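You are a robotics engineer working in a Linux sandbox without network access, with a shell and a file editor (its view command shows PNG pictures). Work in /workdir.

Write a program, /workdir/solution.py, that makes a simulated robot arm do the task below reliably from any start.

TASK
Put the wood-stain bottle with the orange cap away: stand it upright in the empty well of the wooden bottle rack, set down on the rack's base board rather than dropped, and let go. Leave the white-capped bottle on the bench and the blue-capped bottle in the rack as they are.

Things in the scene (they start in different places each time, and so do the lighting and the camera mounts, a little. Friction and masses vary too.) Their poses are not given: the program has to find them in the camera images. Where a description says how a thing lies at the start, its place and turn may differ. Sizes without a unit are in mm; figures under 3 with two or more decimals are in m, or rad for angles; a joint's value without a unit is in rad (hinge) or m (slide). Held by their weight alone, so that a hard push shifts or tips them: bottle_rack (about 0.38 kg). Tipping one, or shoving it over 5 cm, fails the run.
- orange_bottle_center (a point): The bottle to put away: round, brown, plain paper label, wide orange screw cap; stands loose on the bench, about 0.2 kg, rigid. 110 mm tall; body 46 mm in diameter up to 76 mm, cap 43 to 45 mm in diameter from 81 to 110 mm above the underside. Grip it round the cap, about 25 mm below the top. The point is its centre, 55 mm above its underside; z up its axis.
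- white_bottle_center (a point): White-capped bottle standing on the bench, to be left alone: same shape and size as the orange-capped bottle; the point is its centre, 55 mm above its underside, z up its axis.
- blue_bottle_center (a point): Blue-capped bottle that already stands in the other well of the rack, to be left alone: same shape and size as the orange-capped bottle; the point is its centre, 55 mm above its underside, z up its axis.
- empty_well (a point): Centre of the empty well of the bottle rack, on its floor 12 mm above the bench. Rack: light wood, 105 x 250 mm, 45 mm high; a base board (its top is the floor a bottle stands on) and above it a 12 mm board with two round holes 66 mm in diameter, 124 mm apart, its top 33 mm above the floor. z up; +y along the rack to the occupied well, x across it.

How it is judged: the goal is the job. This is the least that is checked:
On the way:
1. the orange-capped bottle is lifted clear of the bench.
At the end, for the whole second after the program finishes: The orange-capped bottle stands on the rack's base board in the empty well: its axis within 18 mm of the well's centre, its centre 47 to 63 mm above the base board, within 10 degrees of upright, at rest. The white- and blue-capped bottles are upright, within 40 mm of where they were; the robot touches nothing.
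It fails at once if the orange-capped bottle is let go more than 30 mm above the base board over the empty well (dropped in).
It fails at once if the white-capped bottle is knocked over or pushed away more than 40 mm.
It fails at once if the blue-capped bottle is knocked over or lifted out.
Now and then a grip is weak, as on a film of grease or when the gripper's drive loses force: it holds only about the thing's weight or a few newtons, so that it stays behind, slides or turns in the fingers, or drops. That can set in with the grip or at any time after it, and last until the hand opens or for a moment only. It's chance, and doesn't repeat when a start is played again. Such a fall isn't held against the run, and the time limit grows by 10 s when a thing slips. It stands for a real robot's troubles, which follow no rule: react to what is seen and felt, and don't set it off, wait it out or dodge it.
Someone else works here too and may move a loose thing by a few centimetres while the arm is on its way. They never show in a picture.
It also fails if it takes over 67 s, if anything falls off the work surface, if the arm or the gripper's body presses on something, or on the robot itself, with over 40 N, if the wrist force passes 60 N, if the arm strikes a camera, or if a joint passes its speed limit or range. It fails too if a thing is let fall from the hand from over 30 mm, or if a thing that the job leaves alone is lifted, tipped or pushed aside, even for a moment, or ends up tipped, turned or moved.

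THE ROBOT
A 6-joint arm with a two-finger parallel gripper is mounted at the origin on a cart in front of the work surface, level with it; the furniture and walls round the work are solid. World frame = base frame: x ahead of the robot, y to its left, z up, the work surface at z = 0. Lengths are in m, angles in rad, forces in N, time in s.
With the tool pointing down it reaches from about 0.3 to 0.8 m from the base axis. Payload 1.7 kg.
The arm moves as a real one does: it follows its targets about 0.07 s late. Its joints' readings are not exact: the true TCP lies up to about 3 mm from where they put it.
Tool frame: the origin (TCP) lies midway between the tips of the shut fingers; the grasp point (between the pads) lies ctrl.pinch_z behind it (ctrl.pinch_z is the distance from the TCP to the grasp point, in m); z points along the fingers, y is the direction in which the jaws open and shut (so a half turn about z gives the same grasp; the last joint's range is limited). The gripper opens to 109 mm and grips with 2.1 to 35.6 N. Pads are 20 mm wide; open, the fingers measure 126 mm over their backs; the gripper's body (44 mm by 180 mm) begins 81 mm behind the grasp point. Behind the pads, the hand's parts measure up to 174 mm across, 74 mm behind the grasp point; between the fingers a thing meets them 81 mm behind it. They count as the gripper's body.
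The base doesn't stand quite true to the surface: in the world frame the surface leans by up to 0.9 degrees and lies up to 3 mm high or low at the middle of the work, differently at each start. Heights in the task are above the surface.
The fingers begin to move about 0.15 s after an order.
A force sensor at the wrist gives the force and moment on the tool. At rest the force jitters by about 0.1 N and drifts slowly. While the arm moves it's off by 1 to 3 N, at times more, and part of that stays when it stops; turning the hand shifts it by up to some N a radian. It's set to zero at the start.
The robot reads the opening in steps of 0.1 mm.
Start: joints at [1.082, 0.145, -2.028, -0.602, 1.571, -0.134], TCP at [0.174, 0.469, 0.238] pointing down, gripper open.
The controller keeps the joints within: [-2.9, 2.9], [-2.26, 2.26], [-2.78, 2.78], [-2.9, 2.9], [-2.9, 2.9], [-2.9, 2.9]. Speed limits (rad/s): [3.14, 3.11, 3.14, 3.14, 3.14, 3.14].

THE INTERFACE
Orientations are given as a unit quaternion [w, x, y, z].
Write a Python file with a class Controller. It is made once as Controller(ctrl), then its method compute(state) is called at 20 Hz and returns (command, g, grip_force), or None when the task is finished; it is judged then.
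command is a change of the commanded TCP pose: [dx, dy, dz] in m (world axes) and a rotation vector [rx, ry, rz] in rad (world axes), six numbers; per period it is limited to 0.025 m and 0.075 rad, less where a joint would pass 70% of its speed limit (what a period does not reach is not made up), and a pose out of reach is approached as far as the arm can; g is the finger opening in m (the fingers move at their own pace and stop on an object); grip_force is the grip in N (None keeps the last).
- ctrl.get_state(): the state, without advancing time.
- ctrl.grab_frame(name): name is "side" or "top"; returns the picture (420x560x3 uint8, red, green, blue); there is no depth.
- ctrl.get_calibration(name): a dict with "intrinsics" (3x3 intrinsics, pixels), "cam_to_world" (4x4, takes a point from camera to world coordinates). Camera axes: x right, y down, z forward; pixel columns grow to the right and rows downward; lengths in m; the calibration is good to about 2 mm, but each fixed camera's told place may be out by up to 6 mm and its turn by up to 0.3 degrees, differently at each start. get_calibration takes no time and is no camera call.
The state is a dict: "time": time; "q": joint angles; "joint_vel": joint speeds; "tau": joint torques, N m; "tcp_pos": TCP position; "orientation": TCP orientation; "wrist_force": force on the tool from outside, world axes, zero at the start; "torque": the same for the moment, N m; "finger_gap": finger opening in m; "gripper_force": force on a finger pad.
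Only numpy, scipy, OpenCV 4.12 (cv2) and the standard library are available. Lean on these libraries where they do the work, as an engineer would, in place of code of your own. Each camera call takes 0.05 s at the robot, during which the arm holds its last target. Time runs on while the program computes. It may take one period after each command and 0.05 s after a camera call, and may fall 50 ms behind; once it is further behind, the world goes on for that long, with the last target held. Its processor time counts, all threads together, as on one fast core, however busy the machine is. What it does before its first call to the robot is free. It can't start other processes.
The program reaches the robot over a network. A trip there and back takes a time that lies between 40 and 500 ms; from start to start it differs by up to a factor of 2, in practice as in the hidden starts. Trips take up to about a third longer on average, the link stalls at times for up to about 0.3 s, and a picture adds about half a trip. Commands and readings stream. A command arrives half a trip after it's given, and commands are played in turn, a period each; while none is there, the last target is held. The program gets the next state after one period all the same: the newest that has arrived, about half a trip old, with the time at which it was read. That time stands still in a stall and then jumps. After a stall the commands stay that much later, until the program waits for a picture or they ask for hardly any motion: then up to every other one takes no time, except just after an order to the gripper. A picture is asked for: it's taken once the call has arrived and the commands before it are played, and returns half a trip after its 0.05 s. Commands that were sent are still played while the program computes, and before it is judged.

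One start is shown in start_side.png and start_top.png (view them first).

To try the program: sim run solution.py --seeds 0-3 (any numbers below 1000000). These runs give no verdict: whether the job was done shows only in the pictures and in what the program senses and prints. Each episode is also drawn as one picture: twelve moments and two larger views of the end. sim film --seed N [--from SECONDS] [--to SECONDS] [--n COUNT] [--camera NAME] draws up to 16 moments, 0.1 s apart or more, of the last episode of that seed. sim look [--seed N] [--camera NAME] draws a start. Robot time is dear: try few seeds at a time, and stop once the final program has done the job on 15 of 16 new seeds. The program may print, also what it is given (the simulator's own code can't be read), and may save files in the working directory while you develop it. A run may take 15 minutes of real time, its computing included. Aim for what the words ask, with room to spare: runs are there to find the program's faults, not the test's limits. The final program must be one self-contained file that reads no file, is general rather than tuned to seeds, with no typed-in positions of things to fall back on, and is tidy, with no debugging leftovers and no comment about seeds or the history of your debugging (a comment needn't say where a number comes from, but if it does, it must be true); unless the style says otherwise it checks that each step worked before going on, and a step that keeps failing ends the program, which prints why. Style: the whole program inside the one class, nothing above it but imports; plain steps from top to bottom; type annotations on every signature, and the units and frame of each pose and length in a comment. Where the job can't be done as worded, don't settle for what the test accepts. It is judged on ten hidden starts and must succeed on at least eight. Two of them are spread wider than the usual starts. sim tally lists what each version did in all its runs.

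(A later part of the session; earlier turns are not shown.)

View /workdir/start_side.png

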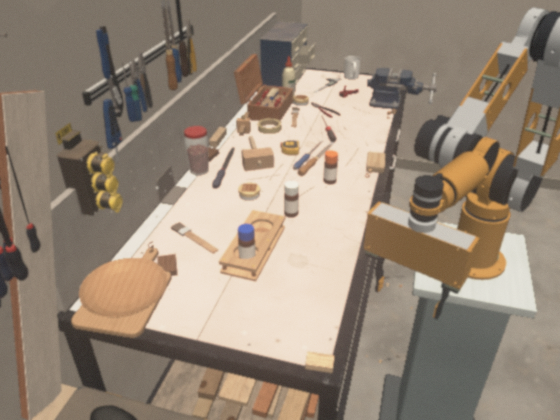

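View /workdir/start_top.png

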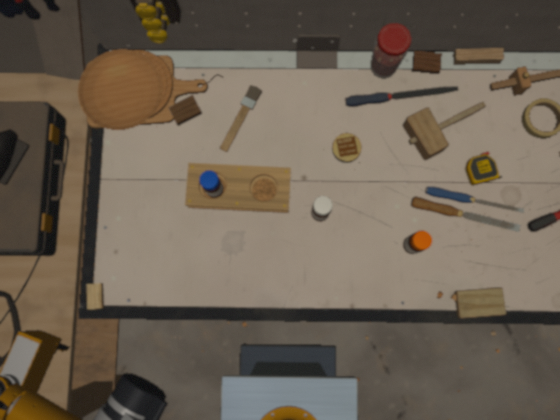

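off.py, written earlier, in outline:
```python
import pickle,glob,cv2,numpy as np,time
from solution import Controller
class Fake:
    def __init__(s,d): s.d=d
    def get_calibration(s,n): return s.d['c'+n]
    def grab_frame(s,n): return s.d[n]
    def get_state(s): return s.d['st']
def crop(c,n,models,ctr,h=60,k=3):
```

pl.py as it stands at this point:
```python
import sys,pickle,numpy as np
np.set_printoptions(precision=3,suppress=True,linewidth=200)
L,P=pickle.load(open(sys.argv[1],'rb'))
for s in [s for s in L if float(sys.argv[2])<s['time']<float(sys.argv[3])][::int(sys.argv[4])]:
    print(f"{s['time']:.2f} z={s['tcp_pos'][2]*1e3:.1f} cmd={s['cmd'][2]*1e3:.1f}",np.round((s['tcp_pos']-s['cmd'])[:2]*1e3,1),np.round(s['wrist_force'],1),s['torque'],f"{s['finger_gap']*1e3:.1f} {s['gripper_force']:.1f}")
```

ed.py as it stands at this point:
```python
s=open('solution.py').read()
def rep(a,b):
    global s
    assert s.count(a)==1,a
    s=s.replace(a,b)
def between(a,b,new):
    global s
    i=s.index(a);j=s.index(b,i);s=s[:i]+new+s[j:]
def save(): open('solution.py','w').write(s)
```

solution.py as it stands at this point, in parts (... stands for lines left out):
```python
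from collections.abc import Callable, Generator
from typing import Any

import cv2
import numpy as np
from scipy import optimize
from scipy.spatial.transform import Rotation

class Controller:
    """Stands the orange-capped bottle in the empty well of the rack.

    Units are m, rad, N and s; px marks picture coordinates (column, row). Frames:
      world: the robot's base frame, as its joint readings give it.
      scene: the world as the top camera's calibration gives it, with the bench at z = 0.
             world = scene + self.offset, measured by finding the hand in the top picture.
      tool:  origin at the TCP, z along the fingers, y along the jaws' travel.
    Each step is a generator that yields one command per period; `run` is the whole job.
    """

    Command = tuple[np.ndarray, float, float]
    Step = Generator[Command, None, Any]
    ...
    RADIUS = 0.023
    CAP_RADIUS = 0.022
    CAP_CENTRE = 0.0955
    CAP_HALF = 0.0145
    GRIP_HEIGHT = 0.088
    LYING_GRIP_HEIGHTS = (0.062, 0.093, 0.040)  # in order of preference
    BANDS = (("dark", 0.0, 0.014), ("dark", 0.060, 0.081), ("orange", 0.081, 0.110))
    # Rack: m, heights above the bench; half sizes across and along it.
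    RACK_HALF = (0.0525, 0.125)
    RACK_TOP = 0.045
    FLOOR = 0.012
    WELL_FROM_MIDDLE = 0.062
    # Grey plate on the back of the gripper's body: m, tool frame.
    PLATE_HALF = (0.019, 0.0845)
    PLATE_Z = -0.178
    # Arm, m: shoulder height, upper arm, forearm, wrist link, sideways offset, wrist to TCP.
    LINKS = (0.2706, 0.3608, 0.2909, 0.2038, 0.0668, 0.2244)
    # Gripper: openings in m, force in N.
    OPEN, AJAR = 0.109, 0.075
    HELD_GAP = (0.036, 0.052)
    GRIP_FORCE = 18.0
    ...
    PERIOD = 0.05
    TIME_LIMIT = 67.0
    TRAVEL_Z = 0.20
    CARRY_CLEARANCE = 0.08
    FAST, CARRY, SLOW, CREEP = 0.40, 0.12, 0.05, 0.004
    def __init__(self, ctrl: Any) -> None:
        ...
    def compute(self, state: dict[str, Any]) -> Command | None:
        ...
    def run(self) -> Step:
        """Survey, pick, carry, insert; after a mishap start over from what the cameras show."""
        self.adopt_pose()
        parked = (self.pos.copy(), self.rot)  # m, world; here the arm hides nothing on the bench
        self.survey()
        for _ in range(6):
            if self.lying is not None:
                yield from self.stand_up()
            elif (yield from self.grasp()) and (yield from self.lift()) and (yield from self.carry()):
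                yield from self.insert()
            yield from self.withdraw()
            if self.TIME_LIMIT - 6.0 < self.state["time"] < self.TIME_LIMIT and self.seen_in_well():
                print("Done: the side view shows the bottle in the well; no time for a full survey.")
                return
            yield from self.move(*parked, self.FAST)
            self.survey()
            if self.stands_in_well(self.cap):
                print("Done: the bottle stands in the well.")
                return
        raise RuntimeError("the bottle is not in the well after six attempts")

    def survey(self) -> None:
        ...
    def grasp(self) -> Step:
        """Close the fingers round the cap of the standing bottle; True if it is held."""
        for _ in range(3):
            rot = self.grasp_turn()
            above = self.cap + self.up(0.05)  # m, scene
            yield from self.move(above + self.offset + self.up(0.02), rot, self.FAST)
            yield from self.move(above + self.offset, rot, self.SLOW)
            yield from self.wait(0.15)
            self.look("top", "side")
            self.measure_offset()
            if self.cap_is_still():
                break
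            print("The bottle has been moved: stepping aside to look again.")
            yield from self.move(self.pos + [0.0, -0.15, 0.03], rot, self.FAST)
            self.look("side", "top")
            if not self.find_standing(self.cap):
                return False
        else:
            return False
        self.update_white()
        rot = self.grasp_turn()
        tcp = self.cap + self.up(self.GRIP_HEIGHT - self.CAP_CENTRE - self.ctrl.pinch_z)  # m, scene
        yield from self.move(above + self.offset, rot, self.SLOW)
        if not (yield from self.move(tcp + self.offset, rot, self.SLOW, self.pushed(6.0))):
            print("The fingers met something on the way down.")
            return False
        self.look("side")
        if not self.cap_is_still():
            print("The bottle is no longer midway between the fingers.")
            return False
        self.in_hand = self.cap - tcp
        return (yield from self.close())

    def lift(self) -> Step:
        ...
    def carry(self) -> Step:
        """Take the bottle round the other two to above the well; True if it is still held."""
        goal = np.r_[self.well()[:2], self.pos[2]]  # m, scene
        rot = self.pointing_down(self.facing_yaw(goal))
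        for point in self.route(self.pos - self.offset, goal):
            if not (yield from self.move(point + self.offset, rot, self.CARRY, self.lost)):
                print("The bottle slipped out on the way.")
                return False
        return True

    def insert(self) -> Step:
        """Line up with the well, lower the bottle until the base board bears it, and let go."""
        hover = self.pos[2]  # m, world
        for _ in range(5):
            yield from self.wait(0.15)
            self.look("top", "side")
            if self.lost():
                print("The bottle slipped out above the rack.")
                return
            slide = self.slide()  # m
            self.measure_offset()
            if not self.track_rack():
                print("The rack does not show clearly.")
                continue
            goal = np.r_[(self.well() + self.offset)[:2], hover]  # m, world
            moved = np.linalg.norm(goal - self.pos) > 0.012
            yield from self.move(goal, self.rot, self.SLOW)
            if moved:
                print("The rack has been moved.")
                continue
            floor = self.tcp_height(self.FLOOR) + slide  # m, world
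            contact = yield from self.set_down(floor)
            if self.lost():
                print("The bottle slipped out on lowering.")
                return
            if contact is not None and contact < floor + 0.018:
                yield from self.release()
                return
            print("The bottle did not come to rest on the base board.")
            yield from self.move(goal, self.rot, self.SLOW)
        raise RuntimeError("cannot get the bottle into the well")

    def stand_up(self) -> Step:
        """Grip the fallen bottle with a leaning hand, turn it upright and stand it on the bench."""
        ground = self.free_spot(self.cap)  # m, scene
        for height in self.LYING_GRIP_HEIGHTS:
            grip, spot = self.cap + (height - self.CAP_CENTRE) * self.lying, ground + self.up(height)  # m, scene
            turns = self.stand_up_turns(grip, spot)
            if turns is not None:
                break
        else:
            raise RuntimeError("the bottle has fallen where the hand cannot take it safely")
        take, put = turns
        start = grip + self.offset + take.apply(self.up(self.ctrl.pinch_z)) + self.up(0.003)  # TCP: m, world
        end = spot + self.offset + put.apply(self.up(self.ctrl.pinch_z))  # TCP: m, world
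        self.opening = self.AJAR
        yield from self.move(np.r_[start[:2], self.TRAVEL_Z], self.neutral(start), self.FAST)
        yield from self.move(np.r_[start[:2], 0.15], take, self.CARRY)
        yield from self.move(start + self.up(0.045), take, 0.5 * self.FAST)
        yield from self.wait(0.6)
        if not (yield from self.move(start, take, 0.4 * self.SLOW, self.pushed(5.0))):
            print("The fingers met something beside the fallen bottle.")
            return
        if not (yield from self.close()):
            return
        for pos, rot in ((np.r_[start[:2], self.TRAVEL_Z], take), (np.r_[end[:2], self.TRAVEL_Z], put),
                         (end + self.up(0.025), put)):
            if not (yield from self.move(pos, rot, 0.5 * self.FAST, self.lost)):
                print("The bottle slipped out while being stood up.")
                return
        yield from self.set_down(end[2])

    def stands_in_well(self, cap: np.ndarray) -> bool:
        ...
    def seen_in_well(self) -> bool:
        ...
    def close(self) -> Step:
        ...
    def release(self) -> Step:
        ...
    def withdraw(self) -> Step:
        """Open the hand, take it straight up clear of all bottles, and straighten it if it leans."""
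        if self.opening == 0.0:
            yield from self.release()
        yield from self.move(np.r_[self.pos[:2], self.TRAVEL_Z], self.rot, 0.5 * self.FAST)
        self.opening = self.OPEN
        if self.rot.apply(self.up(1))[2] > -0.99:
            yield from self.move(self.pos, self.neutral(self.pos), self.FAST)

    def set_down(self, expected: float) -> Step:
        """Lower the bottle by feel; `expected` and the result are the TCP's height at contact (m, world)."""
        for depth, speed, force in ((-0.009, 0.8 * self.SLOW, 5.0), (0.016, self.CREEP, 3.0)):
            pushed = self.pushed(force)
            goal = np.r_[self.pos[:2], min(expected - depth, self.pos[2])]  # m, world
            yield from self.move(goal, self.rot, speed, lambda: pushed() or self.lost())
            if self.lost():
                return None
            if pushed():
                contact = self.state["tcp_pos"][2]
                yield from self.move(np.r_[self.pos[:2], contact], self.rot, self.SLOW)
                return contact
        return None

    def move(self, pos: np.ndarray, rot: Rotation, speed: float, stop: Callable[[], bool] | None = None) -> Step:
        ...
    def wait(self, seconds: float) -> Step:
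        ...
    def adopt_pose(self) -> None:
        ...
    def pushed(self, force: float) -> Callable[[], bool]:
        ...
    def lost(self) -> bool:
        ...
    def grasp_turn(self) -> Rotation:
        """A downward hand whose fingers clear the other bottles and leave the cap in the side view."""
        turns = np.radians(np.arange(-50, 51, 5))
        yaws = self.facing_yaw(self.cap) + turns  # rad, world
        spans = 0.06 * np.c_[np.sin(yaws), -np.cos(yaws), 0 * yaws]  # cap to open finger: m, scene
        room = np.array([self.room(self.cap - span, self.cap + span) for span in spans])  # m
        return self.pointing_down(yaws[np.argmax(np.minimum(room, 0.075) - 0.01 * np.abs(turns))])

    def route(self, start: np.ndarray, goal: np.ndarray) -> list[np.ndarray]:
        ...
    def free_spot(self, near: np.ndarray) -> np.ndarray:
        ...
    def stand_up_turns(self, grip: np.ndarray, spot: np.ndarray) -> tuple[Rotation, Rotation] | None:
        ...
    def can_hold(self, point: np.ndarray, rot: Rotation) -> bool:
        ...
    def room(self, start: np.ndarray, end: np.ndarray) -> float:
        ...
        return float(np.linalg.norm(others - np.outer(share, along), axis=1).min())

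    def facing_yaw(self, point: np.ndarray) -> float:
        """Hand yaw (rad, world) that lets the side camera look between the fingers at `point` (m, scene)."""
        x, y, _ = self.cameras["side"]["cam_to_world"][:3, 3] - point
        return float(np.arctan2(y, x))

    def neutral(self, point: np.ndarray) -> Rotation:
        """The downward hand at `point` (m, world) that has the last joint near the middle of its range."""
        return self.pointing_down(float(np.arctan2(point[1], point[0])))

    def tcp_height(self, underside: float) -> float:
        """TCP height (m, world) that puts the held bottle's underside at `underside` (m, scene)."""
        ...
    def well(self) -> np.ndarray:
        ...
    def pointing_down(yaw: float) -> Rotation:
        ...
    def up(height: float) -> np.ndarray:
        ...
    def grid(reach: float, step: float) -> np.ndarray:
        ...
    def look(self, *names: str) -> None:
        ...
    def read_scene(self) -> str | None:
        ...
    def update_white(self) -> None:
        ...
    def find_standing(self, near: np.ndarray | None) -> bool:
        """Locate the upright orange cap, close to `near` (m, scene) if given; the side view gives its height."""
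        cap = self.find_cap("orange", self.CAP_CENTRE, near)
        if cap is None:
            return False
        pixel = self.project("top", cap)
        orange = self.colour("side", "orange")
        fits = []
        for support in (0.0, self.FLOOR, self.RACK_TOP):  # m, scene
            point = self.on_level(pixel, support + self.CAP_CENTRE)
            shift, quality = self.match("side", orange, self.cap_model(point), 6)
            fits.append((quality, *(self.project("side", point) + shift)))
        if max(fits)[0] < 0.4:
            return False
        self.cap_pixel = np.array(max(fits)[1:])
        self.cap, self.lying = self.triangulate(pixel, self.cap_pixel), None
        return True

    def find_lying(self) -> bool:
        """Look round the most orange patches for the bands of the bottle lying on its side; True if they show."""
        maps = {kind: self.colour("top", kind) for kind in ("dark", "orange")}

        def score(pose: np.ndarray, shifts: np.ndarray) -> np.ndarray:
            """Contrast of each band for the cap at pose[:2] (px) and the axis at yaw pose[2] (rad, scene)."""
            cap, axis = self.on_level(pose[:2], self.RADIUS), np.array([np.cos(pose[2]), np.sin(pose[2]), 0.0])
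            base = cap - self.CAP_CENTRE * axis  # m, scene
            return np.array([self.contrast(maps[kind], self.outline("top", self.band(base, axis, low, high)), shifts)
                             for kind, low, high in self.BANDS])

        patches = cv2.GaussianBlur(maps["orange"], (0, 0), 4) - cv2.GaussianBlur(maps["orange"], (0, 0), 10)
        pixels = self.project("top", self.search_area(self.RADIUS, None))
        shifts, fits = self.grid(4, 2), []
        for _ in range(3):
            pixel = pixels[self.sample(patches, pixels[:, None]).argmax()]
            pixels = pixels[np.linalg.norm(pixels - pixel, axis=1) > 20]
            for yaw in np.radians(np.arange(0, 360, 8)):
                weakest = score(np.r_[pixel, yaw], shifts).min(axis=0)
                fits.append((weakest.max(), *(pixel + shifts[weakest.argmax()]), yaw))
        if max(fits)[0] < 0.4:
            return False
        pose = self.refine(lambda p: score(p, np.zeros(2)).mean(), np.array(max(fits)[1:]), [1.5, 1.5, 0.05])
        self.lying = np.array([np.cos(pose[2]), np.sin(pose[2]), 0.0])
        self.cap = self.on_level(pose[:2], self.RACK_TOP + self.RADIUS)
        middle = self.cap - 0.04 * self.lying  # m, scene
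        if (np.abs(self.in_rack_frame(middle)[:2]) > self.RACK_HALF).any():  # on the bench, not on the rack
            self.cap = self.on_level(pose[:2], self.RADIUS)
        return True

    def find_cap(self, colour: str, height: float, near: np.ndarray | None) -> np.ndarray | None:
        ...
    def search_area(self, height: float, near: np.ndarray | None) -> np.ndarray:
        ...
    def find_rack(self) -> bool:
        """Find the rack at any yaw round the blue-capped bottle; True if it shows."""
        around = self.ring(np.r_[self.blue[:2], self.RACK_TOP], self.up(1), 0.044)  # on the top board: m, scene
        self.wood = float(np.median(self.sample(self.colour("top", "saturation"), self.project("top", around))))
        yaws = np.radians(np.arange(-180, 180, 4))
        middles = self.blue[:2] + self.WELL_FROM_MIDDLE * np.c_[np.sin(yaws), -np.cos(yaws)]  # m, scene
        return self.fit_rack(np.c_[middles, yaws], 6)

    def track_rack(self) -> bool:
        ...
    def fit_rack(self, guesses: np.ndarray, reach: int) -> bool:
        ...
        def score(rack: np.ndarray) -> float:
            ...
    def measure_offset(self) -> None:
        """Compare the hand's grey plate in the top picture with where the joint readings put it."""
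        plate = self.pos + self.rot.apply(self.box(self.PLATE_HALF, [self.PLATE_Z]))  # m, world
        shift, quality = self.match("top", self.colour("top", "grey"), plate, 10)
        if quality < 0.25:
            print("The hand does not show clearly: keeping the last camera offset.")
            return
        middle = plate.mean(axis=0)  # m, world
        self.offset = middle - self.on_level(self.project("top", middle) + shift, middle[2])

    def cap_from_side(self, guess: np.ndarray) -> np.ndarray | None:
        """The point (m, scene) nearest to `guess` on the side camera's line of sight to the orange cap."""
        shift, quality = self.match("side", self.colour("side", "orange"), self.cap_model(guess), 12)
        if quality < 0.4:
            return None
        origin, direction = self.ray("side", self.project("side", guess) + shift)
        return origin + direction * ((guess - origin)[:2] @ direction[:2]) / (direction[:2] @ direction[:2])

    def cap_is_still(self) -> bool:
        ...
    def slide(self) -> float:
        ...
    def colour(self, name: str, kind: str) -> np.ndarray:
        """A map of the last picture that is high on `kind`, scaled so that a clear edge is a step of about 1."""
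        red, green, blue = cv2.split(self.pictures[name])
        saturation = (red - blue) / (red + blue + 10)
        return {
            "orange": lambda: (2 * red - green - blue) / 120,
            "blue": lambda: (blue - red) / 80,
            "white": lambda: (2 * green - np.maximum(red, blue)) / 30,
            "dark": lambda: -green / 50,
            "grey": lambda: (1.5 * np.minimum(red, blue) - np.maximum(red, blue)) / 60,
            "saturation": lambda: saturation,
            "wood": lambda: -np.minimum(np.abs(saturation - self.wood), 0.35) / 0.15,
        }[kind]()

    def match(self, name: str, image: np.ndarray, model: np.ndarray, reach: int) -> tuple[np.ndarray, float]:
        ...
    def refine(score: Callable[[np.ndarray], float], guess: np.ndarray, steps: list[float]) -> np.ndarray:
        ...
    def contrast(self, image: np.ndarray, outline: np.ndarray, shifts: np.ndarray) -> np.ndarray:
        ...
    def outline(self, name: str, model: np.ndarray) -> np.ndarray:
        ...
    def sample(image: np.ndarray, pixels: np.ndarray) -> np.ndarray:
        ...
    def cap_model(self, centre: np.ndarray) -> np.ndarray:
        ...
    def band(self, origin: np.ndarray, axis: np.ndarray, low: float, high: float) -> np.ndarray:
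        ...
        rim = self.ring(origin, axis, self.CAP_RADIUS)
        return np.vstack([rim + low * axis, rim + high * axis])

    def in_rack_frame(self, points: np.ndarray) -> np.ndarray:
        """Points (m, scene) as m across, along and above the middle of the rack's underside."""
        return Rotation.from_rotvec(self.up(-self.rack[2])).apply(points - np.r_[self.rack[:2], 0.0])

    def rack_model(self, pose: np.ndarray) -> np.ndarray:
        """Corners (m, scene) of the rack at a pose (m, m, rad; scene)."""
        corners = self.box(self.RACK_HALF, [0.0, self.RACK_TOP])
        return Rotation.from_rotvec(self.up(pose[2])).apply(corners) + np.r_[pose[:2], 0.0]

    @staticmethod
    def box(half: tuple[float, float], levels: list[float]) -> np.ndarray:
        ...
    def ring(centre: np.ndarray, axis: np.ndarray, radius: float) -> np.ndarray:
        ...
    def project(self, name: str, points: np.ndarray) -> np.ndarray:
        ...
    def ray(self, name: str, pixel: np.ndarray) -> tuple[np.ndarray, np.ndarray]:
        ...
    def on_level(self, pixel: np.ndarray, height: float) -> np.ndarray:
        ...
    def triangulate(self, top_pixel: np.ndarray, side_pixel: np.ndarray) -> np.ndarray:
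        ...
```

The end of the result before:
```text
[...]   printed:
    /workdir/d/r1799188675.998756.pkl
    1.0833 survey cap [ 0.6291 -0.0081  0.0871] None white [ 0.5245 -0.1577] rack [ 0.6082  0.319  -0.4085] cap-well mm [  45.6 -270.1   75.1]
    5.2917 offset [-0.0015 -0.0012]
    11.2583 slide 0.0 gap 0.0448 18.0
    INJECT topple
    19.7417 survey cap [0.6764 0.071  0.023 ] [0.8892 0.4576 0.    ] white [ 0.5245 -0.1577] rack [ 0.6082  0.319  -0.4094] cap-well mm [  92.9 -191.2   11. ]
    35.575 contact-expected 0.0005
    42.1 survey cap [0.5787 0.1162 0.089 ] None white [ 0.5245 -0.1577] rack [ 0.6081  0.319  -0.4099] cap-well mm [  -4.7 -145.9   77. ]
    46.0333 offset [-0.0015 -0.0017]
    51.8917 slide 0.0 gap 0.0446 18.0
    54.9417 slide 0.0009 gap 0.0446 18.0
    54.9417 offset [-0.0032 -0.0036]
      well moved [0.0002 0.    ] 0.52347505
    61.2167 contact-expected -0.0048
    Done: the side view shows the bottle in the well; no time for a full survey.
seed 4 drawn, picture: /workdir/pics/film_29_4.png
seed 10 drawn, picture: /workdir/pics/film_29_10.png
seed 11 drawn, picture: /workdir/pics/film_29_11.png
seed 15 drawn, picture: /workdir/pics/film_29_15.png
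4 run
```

```bash
cd /workdir; sim film --seed 11 --from 20 --to 38 --n 16; python - <<'E'
from off import *
I=[]
for f in sorted(glob.glob('d/r*')):
    P=pickle.load(open(f,'rb'))[1]
    for d in P:
        if d['n']==('top','side') and d['st']['tcp_pos'][0]>.25:
            c=Controller(Fake(d));c.look('top');pl=c.pos+c.rot.apply(c.box(c.PLATE_HALF,[c.PLATE_Z]));sh,q=c.match('top',c.colour('top','grey'),pl,10);print(f,sh,q,d['st']['q'][5])
            c.shift['top']=sh;I.append(crop(c,'top',[pl,c.ring(c.pos+c.up(.258),c.up(1),.0225)],pl.mean(0),60))
sheet(I,5)
E
```

View /workdir/z.png

```text
picture: /workdir/pics/part_0_11.png
d/r1799188312.760.pkl [-2.875  2.625] 0.4232090413570404 -2.045687891806025
d/r1799188312.760.pkl [-2.5  2. ] 0.38714051246643066 -1.730420801363182
d/r1799188312.761.pkl [ 2.625 -0.25 ] 0.571221113204956 -2.374825883895408
d/r1799188312.761.pkl [2.625 0.125] 0.5768700838088989 -2.340644633124071
d/r1799188312.761.pkl [ 2.125 -0.75 ] 0.43048954010009766 -1.7252921959529681
d/r1799188312.763.pkl [-0.5   -2.125] 0.4743700325489044 -2.1190279163808152
d/r1799188312.763.pkl [-0.25  -1.625] 0.482449471950531 -2.1393721202347193
d/r1799188312.763.pkl [-0.375 -2.75 ] 0.31346017122268677 -1.3985308380203516
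d/r1799188675.998756.pkl [-0.5 -0.5] 0.4180552363395691 -2.024887448408262
d/r1799188675.998756.pkl [-0.875 -0.625] 0.39335379004478455 -1.8166677056819027
d/r1799188675.998756.pkl [-1.5 -1.5] 0.2603868842124939 -1.6371557082043442
d/r1799188676.149438.pkl [0.    0.625] 0.39054185152053833 -2.0645875322033573
d/r1799188676.149438.pkl [-0.375  0.25 ] 0.4350150227546692 -1.9573255605038407
d/r1799188676.149438.pkl [-0.125  0.125] 0.39830052852630615 -1.8088750733857912
d/r1799188676.292965.pkl [0.875 4.625] 0.42835718393325806 -1.993188679006352
d/r1799188676.292965.pkl [0.5   4.125] 0.22865530848503113 -1.744205064157301
d/r1799188676.292965.pkl [0.5  3.75] 0.2787396013736725 -1.498731387617353
d/r1799188676.347658.pkl [-0.875  3.125] 0.4026247262954712 -2.040248721782113
d/r1799188676.347658.pkl [-1.125  3.   ] 0.44546353816986084 -1.9531674104472383
d/r1799188676.347658.pkl [-1.     2.875] 0.4520567059516907 -1.954535743964567
d/r1799188676.347658.pkl [-1.125  2.375] 0.3948858082294464 -1.711051686400053
```

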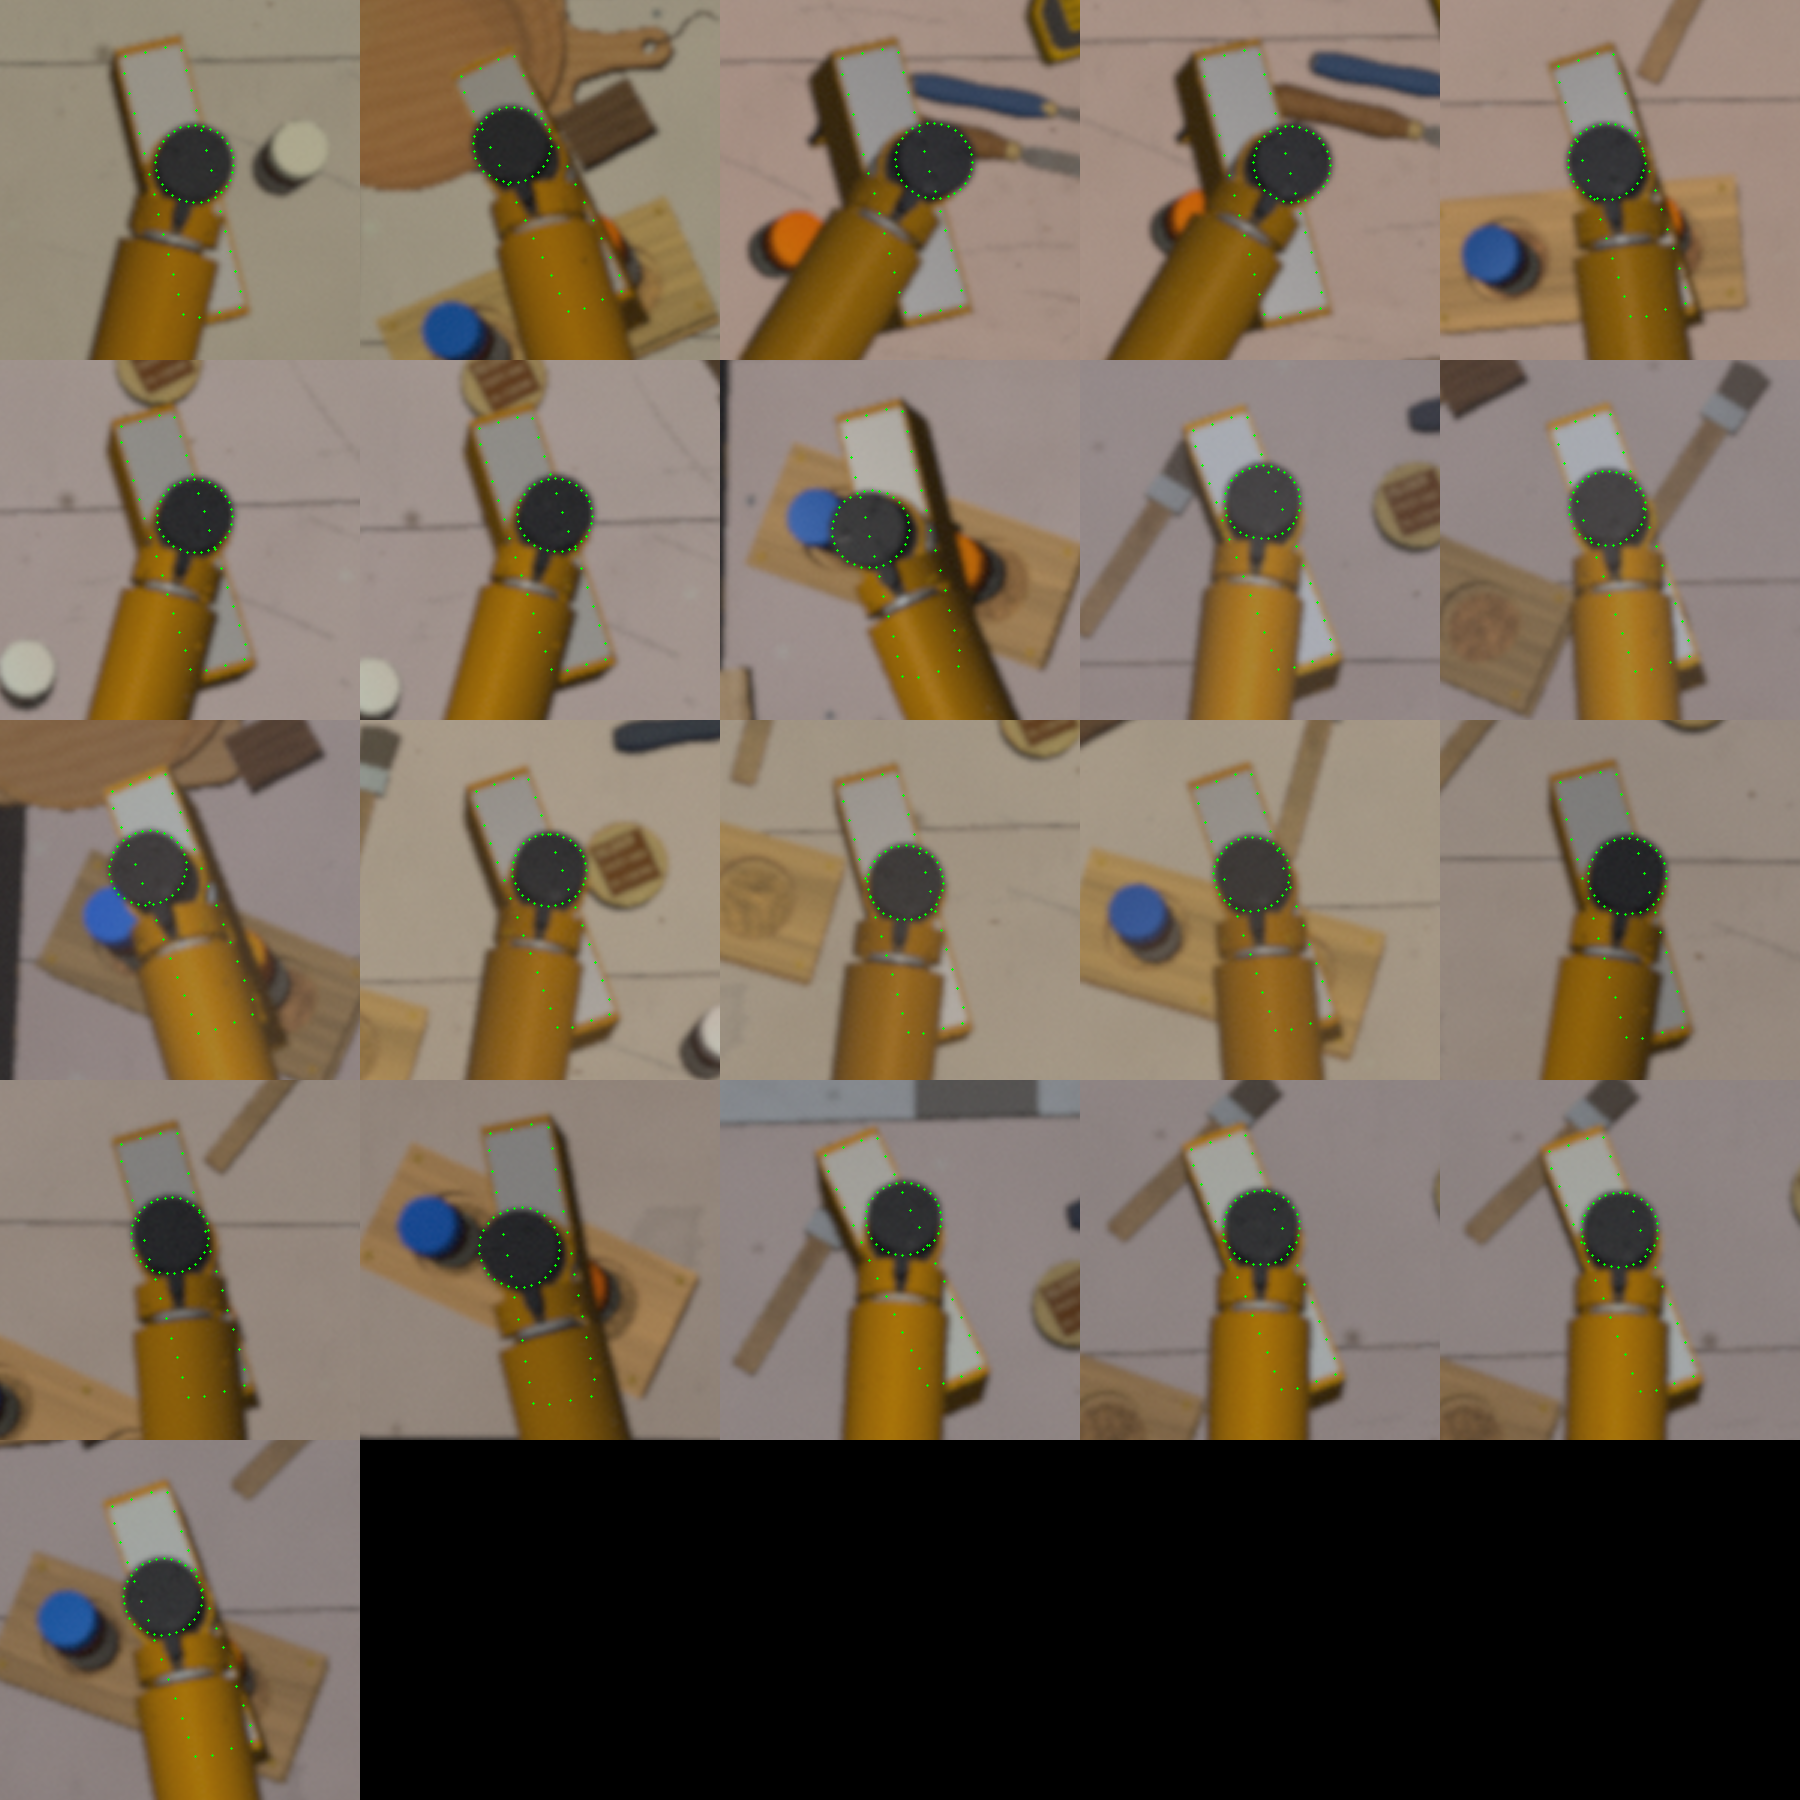

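```bash
cd /workdir; python - <<'E'
from off import *
from scipy import optimize
C=[]
for f in sorted(glob.glob('d/r*'))+['d/k.pkl']:
    for d in pickle.load(open(f,'rb'))[1]:
        if d.get('n',('top','side'))==('top','side') and d['st']['tcp_pos'][0]>.25:
            c=Controller(Fake(d));c.look('top')
            if c.rot.apply([0,0,1])[2]>-.99: continue
            pl=c.pos+c.rot.apply(c.box(c.PLATE_HALF,[c.PLATE_Z]));sh,q=c.match('top',c.colour('top','grey'),pl,10)
            C.append((c,sh,-c.pictures['top'].max(2)/60))
m=lambda c,a:c.pos+c.rot.apply(np.vstack([c.ring(c.up(-z/1e3),c.up(1),a[0]/1e3) for z in a[1:]]))
r=optimize.minimize(lambda a:-np.mean([c.contrast(im,c.outline('top',m(c,a)),sh) for c,sh,im in C]),[22,262,250],method='Nelder-Mead');print(r.x,r.fun)
for c,sh,im in C:
    s,q=c.match('top',im,m(c,r.x),10);print(c.pos,s-sh,round(q,2))
E
python pl.py d/r1799188676.347658.pkl 48 52 2
```

View /workdir/pics/part_0_11.png

```text
[ 22.1647 262.858  238.4195] -0.8055087924003601
[ 0.4857 -0.0631  0.1417] [-0.375  0.   ] 0.84
[0.6574 0.2554 0.1562] [-0.25  0.5 ] 0.78
[ 0.4739 -0.2419  0.1442] [-0.125 -0.625] 0.79
[ 0.4607 -0.2157  0.143 ] [-0.125 -0.375] 0.8
[0.4953 0.1381 0.1562] [-0.125  0.75 ] 0.82
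[ 0.5313 -0.0952  0.136 ] [ 0.375 -0.25 ] 0.85
[ 0.5437 -0.1049  0.1352] [ 0.25 -0.75] 0.85
[0.4282 0.2579 0.1566] [-0.75   0.375] 0.77
[ 0.6294 -0.0076  0.1373] [-0.125 -0.25 ] 0.81
[0.5772 0.1154 0.139 ] [0.    0.125] 0.79
[0.5819 0.2613 0.157 ] [0.5  0.75] 0.78
[ 0.6095 -0.0475  0.1441] [ 0.   -0.25] 0.83
[ 0.5098 -0.008   0.1472] [0.125 0.125] 0.79
[0.5612 0.1057 0.1569] [0.125 0.125] 0.79
[ 0.5215 -0.0129  0.1493] [-0.125 -0.375] 0.81
[0.5233 0.1328 0.1469] [0.125 0.   ] 0.81
[0.415  0.1916 0.1577] [0.25  0.625] 0.72
[0.693  0.012  0.1429] [-0.25  -0.125] 0.85
[0.6186 0.0399 0.1429] [-0.25  -0.125] 0.84
[0.6188 0.0394 0.1427] [-0.125  0.   ] 0.84
[0.5519 0.1688 0.1574] [-0.125  0.125] 0.83
[0.3802 0.1004 0.2008] [ 0.375 -0.125] 0.83
[0.3804 0.0503 0.101 ] [-0.25  0.  ] 0.83
[0.3803 0.0504 0.1009] [-0.125 -0.5  ] 0.83
[0.3801 0.0504 0.1007] [0. 0.] 0.83
[ 0.5002 -0.1896  0.1609] [-0.375 -0.5  ] 0.82
[0.5509 0.1203 0.1801] [ 0.125 -0.625] 0.84
48.02 z=73.6 cmd=73.9 [-0.2  0.4] [ 0.4 -0.2  0.1] [-0.006 -0.03   0.001] 108.8 0.0
48.09 z=73.6 cmd=73.9 [-0.2  0.4] [ 0.3 -0.2  0.1] [-0.009 -0.015  0.006] 108.8 0.0
48.22 z=73.6 cmd=73.9 [-0.2  0.4] [ 0.6 -0.2 -0.1] [-0.001 -0.005 -0.011] 95.5 0.0
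48.27 z=73.7 cmd=73.9 [-0.2  0.4] [ 0.2 -0.2 -0.2] [-0.024 -0.017 -0.001] 86.7 0.0
48.42 z=74.4 cmd=73.9 [0.  0.4] [ 1.1 -0.2  0.2] [ 0.008 -0.029  0.014] 64.6 0.0
48.52 z=74.6 cmd=73.9 [0.1 0.4] [ 0.9 -0.1  0. ] [-0.007 -0.031  0.001] 47.6 0.0
48.61 z=74.6 cmd=74.4 [0.1 0.4] [ 1.1 -0.1 -0.1] [ 0.009 -0.059  0.01 ] 44.6 18.0
48.71 z=74.6 cmd=77.2 [0.1 0.4] [ 1.  -0.  -0.2] [ 0.032 -0.058  0.007] 44.6 18.0
48.83 z=74.6 cmd=83.0 [0.1 0.4] [ 1.   0.  -0.1] [ 0.022 -0.054  0.001] 44.6 18.0
48.93 z=74.6 cmd=90.1 [0.1 0.4] [ 1.1  0.2 -0.2] [ 0.026 -0.055  0.006] 44.6 18.0
49.04 z=74.6 cmd=97.2 [0.1 0.4] [ 1.   0.1 -0. ] [ 0.02  -0.058 -0.   ] 44.6 18.0
49.12 z=74.7 cmd=104.4 [0.1 0.4] [ 0.6  0.1 -2.9] [-0.008  0.004 -0.001] 44.6 18.0
49.21 z=76.4 cmd=111.6 [0.6 0.4] [ 0.9 -0.1 -2.4] [ 0.001 -0.077  0.002] 44.6 18.0
49.30 z=79.7 cmd=118.8 [-0.4  0.3] [ 0.7 -0.3 -3.4] [-0.007 -0.026  0.001] 44.6 18.0
49.43 z=88.8 cmd=126.0 [-1.2  0.4] [ 0.1 -0.2 -1.7] [-0.02  -0.006  0.007] 44.6 18.0
49.53 z=97.4 cmd=133.2 [-0.3  0.3] [ 1.8 -1.4 -2.8] [-0.01  -0.036  0.   ] 44.6 18.0
49.59 z=101.9 cmd=140.3 [0.  0.3] [ 1.2 -0.1 -3.6] [ 0.01  -0.029 -0.002] 44.6 18.0
49.68 z=108.3 cmd=147.4 [0.1 0.3] [ 1.3 -0.5 -3.9] [-0.    -0.021 -0.002] 44.6 18.0
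49.82 z=117.7 cmd=153.2 [0.1 0.3] [-0.   0.  -2.7] [ 0.008 -0.02  -0.004] 44.6 18.0
49.93 z=126.1 cmd=156.0 [0.1 0.3] [ 0.5 -0.3 -2.4] [-0.025 -0.01   0.008] 44.6 18.0
50.03 z=133.3 cmd=156.5 [0.2 0.3] [ 0.2 -0.7 -3. ] [-0.017 -0.013 -0.007] 44.6 18.0
50.13 z=140.4 cmd=156.5 [0.2 0.3] [-0.1 -0.8 -3.9] [-0.008 -0.019  0.009] 44.6 18.0
50.23 z=147.6 cmd=156.5 [0.3 0.2] [ 0.1 -0.6 -3. ] [-0.019 -0.018 -0.011] 44.6 18.0
50.91 z=158.1 cmd=156.5 [ 1.6 -1.9] [2.9 1.8 5.1] [ 0.133 -0.118 -0.001] 42.6 18.4
51.01 z=158.0 cmd=156.5 [ 2.9 -4.5] [ 1.  -0.3 -0.4] [-0.019 -0.033  0.011] 35.1 0.0
51.11 z=158.1 cmd=156.5 [ 2.9 -4.5] [ 0.9 -0.2 -0.3] [-0.01  -0.024 -0.013] 7.0 0.0
51.17 z=158.0 cmd=156.5 [ 2.9 -4.5] [ 1.1 -0.1 -0.3] [-0.009 -0.032  0.005] 1.8 0.0
51.32 z=158.0 cmd=156.5 [ 2.9 -4.5] [ 0.9 -0.2 -0.4] [-0.002 -0.022  0.014] 0.4 0.0
51.42 z=157.7 cmd=156.5 [ 2.4 -3.2] [ 1.3  0.1 -0.5] [-0.017 -0.035  0.005] 0.4 0.0
51.51 z=156.8 cmd=156.5 [ 0.7 -1.1] [0.6 0.3 0.1] [-0.007 -0.012  0.   ] 0.4 0.0
51.59 z=156.6 cmd=156.5 [ 0.3 -0.6] [ 0.8 -0.3 -0. ] [-0.018 -0.016 -0.004] 5.8 0.0
51.72 z=156.9 cmd=156.5 [ 0.3 -0.3] [ 0.8 -0.2 -0. ] [-0.003 -0.026  0.012] 23.9 0.0
51.83 z=157.1 cmd=156.5 [0.2 0. ] [ 0.8 -0.5  0. ] [-0.024 -0.019  0.014] 40.8 0.0
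51.89 z=157.2 cmd=156.5 [0.2 0.1] [ 0.7 -0.3  0.1] [-0.007 -0.016 -0.001] 51.2 0.0
```

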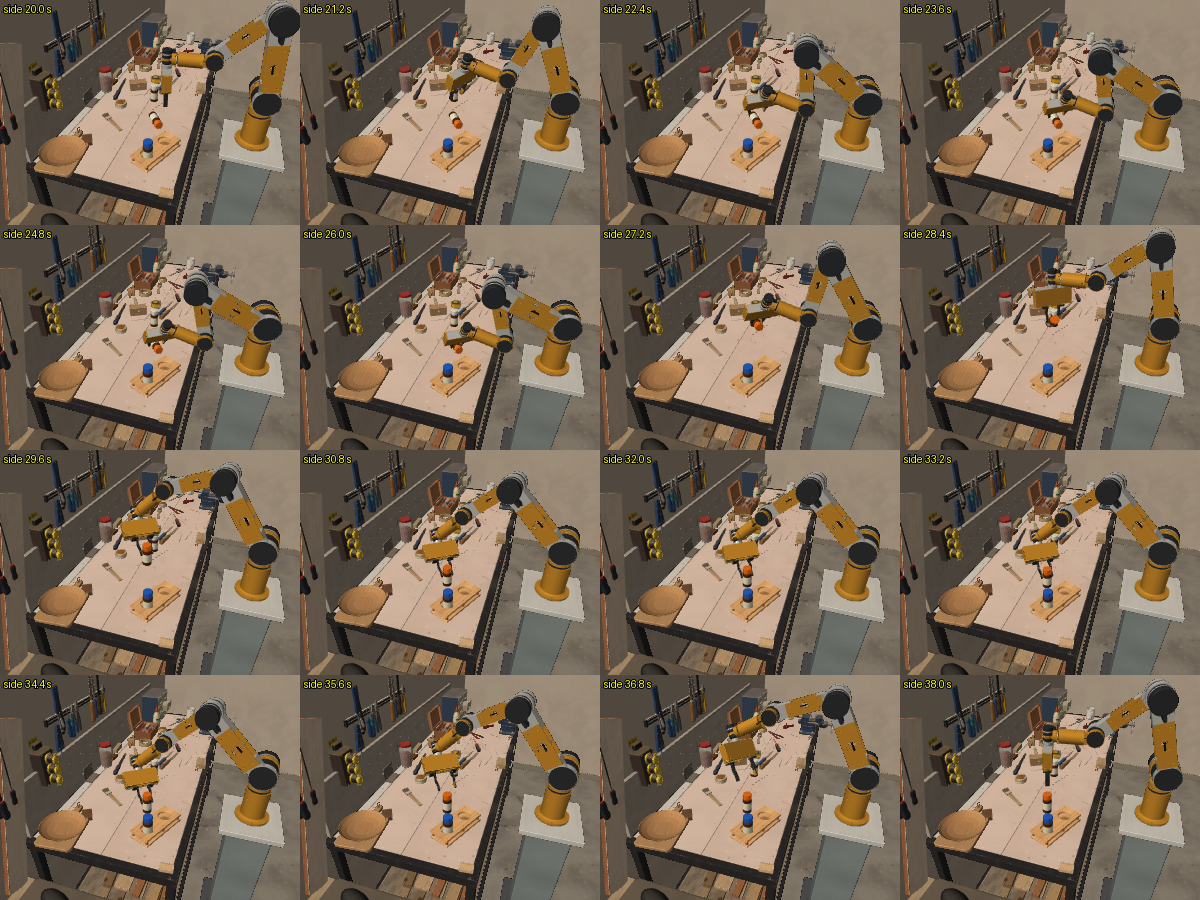

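```bash
cd /workdir; python - <<'E'
from ed import *
between("    # Grey plate","    # Arm, m:",'''    # Dark round cap on top of the wrist: its radius and its ends along z, in m, tool frame.
    WRIST_CAP_RADIUS = 0.022
    WRIST_CAP_Z = (-0.263, -0.238)
''')
between('        """Compare the hand\'s grey',"    def cap_from_side",'''        """Compare the wrist's dark cap in the top picture with where the joint readings put it."""
        rims = np.vstack([self.ring(self.up(z), self.up(1), self.WRIST_CAP_RADIUS) for z in self.WRIST_CAP_Z])
        rims = self.state["tcp_pos"] + self.rot.apply(rims)  # m, world
        shift, quality = self.match("top", self.colour("top", "black"), rims, 12)
        if quality < 0.5:
            print("The wrist does not show clearly: keeping the last camera offset.")
            return
        middle = rims.mean(axis=0)  # m, world
        self.offset = middle - self.on_level(self.project("top", middle) + shift, middle[2])

''')
between('            "grey": lambda','            "saturation"','''            "black": lambda: -np.maximum(red, blue) / 60,
''')
rep("finding the hand in the top","finding the wrist in the top")
rep('if self.TIME_LIMIT - 6.0 < self.state["time"] < self.TIME_LIMIT and','if self.state["time"] > self.TIME_LIMIT - 9.0 and')
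rep("        self.in_hand = self.cap - tcp\n","        self.in_hand = self.cap_from_side(self.cap) - tcp\n")
rep("""        self.cap, self.lying = self.triangulate(pixel, self.cap_pixel), None
""","""        seen = self.triangulate(pixel, self.cap_pixel)  # m, scene
        supports = (self.FLOOR, self.RACK_TOP) if self.over_rack(seen) else (0.0,)  # m, scene
        support = min(supports, key=lambda height: abs(height + self.CAP_CENTRE - seen[2]))
        self.cap, self.lying = self.on_level(pixel, support + self.CAP_CENTRE), None
""")
rep("if given; the side view gives its height.","if given; the side view tells its level.")
between("        middle = self.cap - 0.04","            self.cap = self.on_level(pose[:2], self.RADIUS)","        if not self.over_rack(self.cap - 0.04 * self.lying):\n")
rep("    def rack_model",'''    def over_rack(self, point: np.ndarray) -> bool:
        """Whether a point (m, scene) lies within the rack's footprint."""
        return bool((np.abs(self.in_rack_frame(point)[:2]) < self.RACK_HALF).all())

    def rack_model''')
rep("rot = self.pointing_down(self.facing_yaw(goal))","rot = self.nearest_turn(self.facing_yaw(goal), goal)")
rep("return self.pointing_down(yaws[np.argmax(np.minimum(room, 0.075) - 0.01 * np.abs(turns))])","return self.nearest_turn(yaws[np.argmax(np.minimum(room, 0.075) - 0.01 * np.abs(turns))], self.cap)")
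rep("    def neutral",'''    def nearest_turn(self, yaw: float, point: np.ndarray) -> Rotation:
        """Of the downward hands at `yaw` (rad) or half a turn off, the nearest that the last joint allows at `point`."""
        neutral = self.neutral(point).inv()
        turns = [self.pointing_down(yaw), self.pointing_down(yaw + np.pi)]
        allowed = [turn for turn in turns if (turn * neutral).magnitude() < 2.25]
        return min(allowed, key=lambda turn: (turn * self.rot.inv()).magnitude())

    def neutral''')
between("            floor = self.tcp_height(self.FLOOR)",'            print("The bottle did not come','''            if (yield from self.lower_into_well(slide)):
                return
            if self.lost():
                print("The bottle slipped out on lowering.")
                return
''')
rep('"""Line up with the well, lower the bottle until the base board bears it, and let go."""','"""Line up with the well and lower the bottle into it; lift it and look again if it catches."""')
rep("    def stand_up(self)",'''    def lower_into_well(self, slide: float) -> Step:
        """Lower the bottle, which hangs `slide` (m) low, slowly past the rim; True if the base board bears it."""
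        rim, floor = self.tcp_height(self.RACK_TOP) + slide, self.tcp_height(self.FLOOR) + slide  # TCP: m, world
        contact = yield from self.set_down(floor, [(rim + 0.009, self.SLOW), (rim - 0.008, 3 * self.CREEP)])
        if self.lost():
            return False
        # A bottle that slides in the fingers touches down early or unfelt; then the side view decides.
        return (contact is not None and contact < floor + 0.012) or self.seen_in_well()

    def stand_up(self)''')
between("    def set_down","    def move(",'''    def set_down(self, expected: float, legs: Sequence[tuple[float, float]] = ()) -> Step:
        """Lower the bottle by feel, first along `legs` (TCP height in m, world; speed in m/s).

        `expected` and the result are the TCP's height at contact (m, world); None if no contact was felt.
        """
        pushed = self.pushed(4.0)
        for height, speed in (*legs, (expected + 0.009, self.SLOW), (expected - 0.016, self.CREEP)):
            goal = np.r_[self.pos[:2], min(height, self.pos[2])]  # m, world
            yield from self.move(goal, self.rot, speed, lambda: pushed() or self.lost())
            if self.lost():
                return None
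            if pushed():
                contact = self.state["tcp_pos"][2]
                yield from self.move(np.r_[self.pos[:2], contact], self.rot, self.SLOW)
                return contact
        return None

''')
rep("Callable, Generator","Callable, Generator, Sequence")
rep("        if self.opening == 0.0:\n",'        if self.opening == 0.0 and self.state["finger_gap"] > 0.01:\n')
save()
E
cat solution.py dbg.txt > dev.py; sim run dev.py --seeds 2,3,6,9,20,21 | grep -v drawn
```

```text
seed 2: stopped at 23.96 s: the program stopped with an error, or used up its computing time (23.96 s, 0.17 s of it while the program computed)
  peaks (forces smoothed over 0.04 s; joint_speed as a share of its limit): {'wrist_N': 2.8, 'joint_speed': 0.43}; upsets: ['orange_bottle was moved 19 mm at 3.8 s']
  printed:
    Traceback (most recent call last):
      File "/workdir/dev.py", line 736, in compute
        r=super().compute(st); s.log.append(dict(st,cmd=s.pos.copy(),phase=s.phase))
      File "/workdir/dev.py", line 73, in compute
        return next(self.steps, None)
      File "/workdir/dev.py", line 89, in run
        yield from self.insert()
      File "/workdir/dev.py", line 190, in insert
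        if (yield from self.lower_into_well(slide)):
            ^^^^^^^^^^^^^^^^^^^^^^^^^^^^^^^^^^^^^^
      File "/workdir/dev.py", line 202, in lower_into_well
        contact = yield from self.set_down(floor, [(rim + 0.009, self.SLOW), (rim - 0.008, 3 * self.CREEP)])
                             ~~~~~~~~~~~~~^^^^^^^^^^^^^^^^^^^^^^^^^^^^^^^^^^^^^^^^^^^^^^^^^^^^^^^^^^^^^^^^^^
    TypeError: Controller.set_down() takes 2 positional arguments but 3 were given
    /workdir/d/r1799214433.467808.pkl
    1.3417 survey cap [ 0.5312 -0.0951  0.0955] None white [0.4814 0.0078] rack [ 0.4539  0.3159 -0.3702] cap-well mm [  99.7 -353.2   83.5]
    5.8917 offset [-0.0041  0.0002]
    The bottle has been moved: stepping aside to look again.
    11.3833 offset [-0.0046  0.0002]
    17.5167 slide 0.0017 gap 0.0424 18.0
    23.55 slide 0.0019 gap 0.0424 18.0
    23.55 offset [-0.0042 -0.0011]
      well moved [0.0002 0.0005] 0.62128454
seed 3: stopped at 24.67 s: the program stopped with an error, or used up its computing time (24.67 s, 0.15 s of it while the program computed)
  peaks (forces smoothed over 0.04 s; joint_speed as a share of its limit): {'wrist_N': 2.69, 'joint_speed': 0.31}; upsets: ['orange_bottle was moved 25 mm at 4.0 s']
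  printed:
    Traceback (most recent call last):
      File "/workdir/dev.py", line 736, in compute
        r=super().compute(st); s.log.append(dict(st,cmd=s.pos.copy(),phase=s.phase))
      File "/workdir/dev.py", line 73, in compute
        return next(self.steps, None)
      File "/workdir/dev.py", line 89, in run
        yield from self.insert()
      File "/workdir/dev.py", line 190, in insert
        if (yield from self.lower_into_well(slide)):
            ^^^^^^^^^^^^^^^^^^^^^^^^^^^^^^^^^^^^^^
      File "/workdir/dev.py", line 202, in lower_into_well
        contact = yield from self.set_down(floor, [(rim + 0.009, self.SLOW), (rim - 0.008, 3 * self.CREEP)])
                             ~~~~~~~~~~~~~^^^^^^^^^^^^^^^^^^^^^^^^^^^^^^^^^^^^^^^^^^^^^^^^^^^^^^^^^^^^^^^^^^
    TypeError: Controller.set_down() takes 2 positional arguments but 3 were given
    /workdir/d/r1799214433.469523.pkl
    1.3833 survey cap [ 0.4747 -0.2438  0.0955] None white [ 0.5309 -0.0503] rack [0.4906 0.1947 0.0747] cap-well mm [ -20.5 -376.7   83.5]
    6.675 offset [-0.0008  0.0036]
    The bottle has been moved: stepping aside to look again.
    12.275 offset [-0.0006  0.0042]
    18.4583 slide 0.0 gap 0.0426 17.9
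    24.25 slide 0.0015 gap 0.0426 17.9
    24.25 offset [-0.0002  0.0031]
      well moved [-0.     -0.0002] 0.62816197
seed 6: stopped at 19.22 s: the program stopped with an error, or used up its computing time (19.22 s, 0.12 s of it while the program computed)
  peaks (forces smoothed over 0.04 s; joint_speed as a share of its limit): {'wrist_N': 2.14, 'joint_speed': 0.33}
  printed:
    Traceback (most recent call last):
      File "/workdir/dev.py", line 736, in compute
        r=super().compute(st); s.log.append(dict(st,cmd=s.pos.copy(),phase=s.phase))
      File "/workdir/dev.py", line 73, in compute
        return next(self.steps, None)
      File "/workdir/dev.py", line 89, in run
        yield from self.insert()
      File "/workdir/dev.py", line 190, in insert
        if (yield from self.lower_into_well(slide)):
            ^^^^^^^^^^^^^^^^^^^^^^^^^^^^^^^^^^^^^^
      File "/workdir/dev.py", line 202, in lower_into_well
        contact = yield from self.set_down(floor, [(rim + 0.009, self.SLOW), (rim - 0.008, 3 * self.CREEP)])
                             ~~~~~~~~~~~~~^^^^^^^^^^^^^^^^^^^^^^^^^^^^^^^^^^^^^^^^^^^^^^^^^^^^^^^^^^^^^^^^^^
    TypeError: Controller.set_down() takes 2 positional arguments but 3 were given
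    /workdir/d/r1799214433.547907.pkl
    1.4083 survey cap [ 0.3722 -0.2486  0.0955] None white [ 0.5927 -0.0911] rack [ 0.5866  0.2234 -0.1106] cap-well mm [-207.5 -410.4   83.5]
    6.65 offset [ 0.0004 -0.0004]
    12.6417 slide 0.0 gap 0.0438 16.2
    18.775 slide 0.0 gap 0.0438 16.2
    18.775 offset [ 0.0021 -0.0006]
      well moved [ 0.0009 -0.0005] 0.57405686
seed 9: stopped at 22.19 s: the program stopped with an error, or used up its computing time (22.19 s, 0.16 s of it while the program computed)
  peaks (forces smoothed over 0.04 s; joint_speed as a share of its limit): {'wrist_N': 2.78, 'joint_speed': 0.45}; upsets: ['orange_bottle was moved 22 mm at 3.5 s']
  printed:
    Traceback (most recent call last):
      File "/workdir/dev.py", line 736, in compute
        r=super().compute(st); s.log.append(dict(st,cmd=s.pos.copy(),phase=s.phase))
      File "/workdir/dev.py", line 73, in compute
        return next(self.steps, None)
      File "/workdir/dev.py", line 89, in run
        yield from self.insert()
      File "/workdir/dev.py", line 190, in insert
        if (yield from self.lower_into_well(slide)):
            ^^^^^^^^^^^^^^^^^^^^^^^^^^^^^^^^^^^^^^
      File "/workdir/dev.py", line 202, in lower_into_well
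        contact = yield from self.set_down(floor, [(rim + 0.009, self.SLOW), (rim - 0.008, 3 * self.CREEP)])
                             ~~~~~~~~~~~~~^^^^^^^^^^^^^^^^^^^^^^^^^^^^^^^^^^^^^^^^^^^^^^^^^^^^^^^^^^^^^^^^^^
    TypeError: Controller.set_down() takes 2 positional arguments but 3 were given
    /workdir/d/r1799214433.466544.pkl
    1.1667 survey cap [ 0.5347 -0.0606  0.0955] None white [ 0.4756 -0.003 ] rack [0.6637 0.3108 0.2409] cap-well mm [-143.8 -311.2   83.5]
    5.3333 offset [-0.0053 -0.0009]
    The bottle has been moved: stepping aside to look again.
    10.475 offset [-0.0052 -0.0006]
    16.3917 slide 0.0007 gap 0.0423 17.9
    21.825 slide 0.0052 gap 0.0423 17.9
    21.825 offset [-0.0069 -0.0012]
      well moved [ 0.0012 -0.0001] 0.6001744
seed 20: stopped at 24.87 s: the program stopped with an error, or used up its computing time (24.87 s, 0.11 s of it while the program computed)
  peaks (forces smoothed over 0.04 s; joint_speed as a share of its limit): {'wrist_N': 3.35, 'joint_speed': 0.43}; upsets: ['orange_bottle was moved 26 mm at 3.9 s']
  printed:
    Traceback (most recent call last):
      File "/workdir/dev.py", line 736, in compute
        r=super().compute(st); s.log.append(dict(st,cmd=s.pos.copy(),phase=s.phase))
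      File "/workdir/dev.py", line 73, in compute
        return next(self.steps, None)
      File "/workdir/dev.py", line 89, in run
        yield from self.insert()
      File "/workdir/dev.py", line 190, in insert
        if (yield from self.lower_into_well(slide)):
            ^^^^^^^^^^^^^^^^^^^^^^^^^^^^^^^^^^^^^^
      File "/workdir/dev.py", line 202, in lower_into_well
        contact = yield from self.set_down(floor, [(rim + 0.009, self.SLOW), (rim - 0.008, 3 * self.CREEP)])
                             ~~~~~~~~~~~~~^^^^^^^^^^^^^^^^^^^^^^^^^^^^^^^^^^^^^^^^^^^^^^^^^^^^^^^^^^^^^^^^^^
    TypeError: Controller.set_down() takes 2 positional arguments but 3 were given
    /workdir/d/r1799214454.923924.pkl
    1.4667 survey cap [ 0.5323 -0.2204  0.0955] None white [ 0.5718 -0.0288] rack [0.5404 0.2438 0.0235] cap-well mm [  -9.5 -402.2   83.5]
    6.3917 offset [0.0005 0.0063]
    The bottle has been moved: stepping aside to look again.
    12.225 offset [0.0003 0.0063]
    18.4667 slide 0.0017 gap 0.0436 16.1
    24.4667 slide 0.0032 gap 0.0436 16.1
    24.4667 offset [0.0012 0.0053]
      well moved [-0.0002 -0.0005] 0.62922525
seed 21: stopped at 19.24 s: the program stopped with an error, or used up its computing time (19.24 s, 0.12 s of it while the program computed)
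  peaks (forces smoothed over 0.04 s; joint_speed as a share of its limit): {'wrist_N': 7.44, 'joint_speed': 0.4}
  printed:
    Traceback (most recent call last):
      File "/workdir/dev.py", line 736, in compute
        r=super().compute(st); s.log.append(dict(st,cmd=s.pos.copy(),phase=s.phase))
      File "/workdir/dev.py", line 73, in compute
        return next(self.steps, None)
      File "/workdir/dev.py", line 89, in run
        yield from self.insert()
      File "/workdir/dev.py", line 190, in insert
        if (yield from self.lower_into_well(slide)):
            ^^^^^^^^^^^^^^^^^^^^^^^^^^^^^^^^^^^^^^
      File "/workdir/dev.py", line 202, in lower_into_well
        contact = yield from self.set_down(floor, [(rim + 0.009, self.SLOW), (rim - 0.008, 3 * self.CREEP)])
                             ~~~~~~~~~~~~~^^^^^^^^^^^^^^^^^^^^^^^^^^^^^^^^^^^^^^^^^^^^^^^^^^^^^^^^^^^^^^^^^^
    TypeError: Controller.set_down() takes 2 positional arguments but 3 were given
    /workdir/d/r1799214456.572133.pkl
    1.2833 survey cap [ 0.6544 -0.2271  0.0955] None white [ 0.5873 -0.0433] rack [ 0.503   0.2331 -0.3708] cap-well mm [ 173.9 -402.3   83.5]
    6.2083 offset [-0.0057 -0.0022]
    12.3583 slide 0.0 gap 0.0424 17.9
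    18.8 slide 0.0007 gap 0.0424 17.9
    18.8 offset [-0.0046 -0.0044]
      well moved [ 0.0001 -0.0002] 0.6177021
6 run
```

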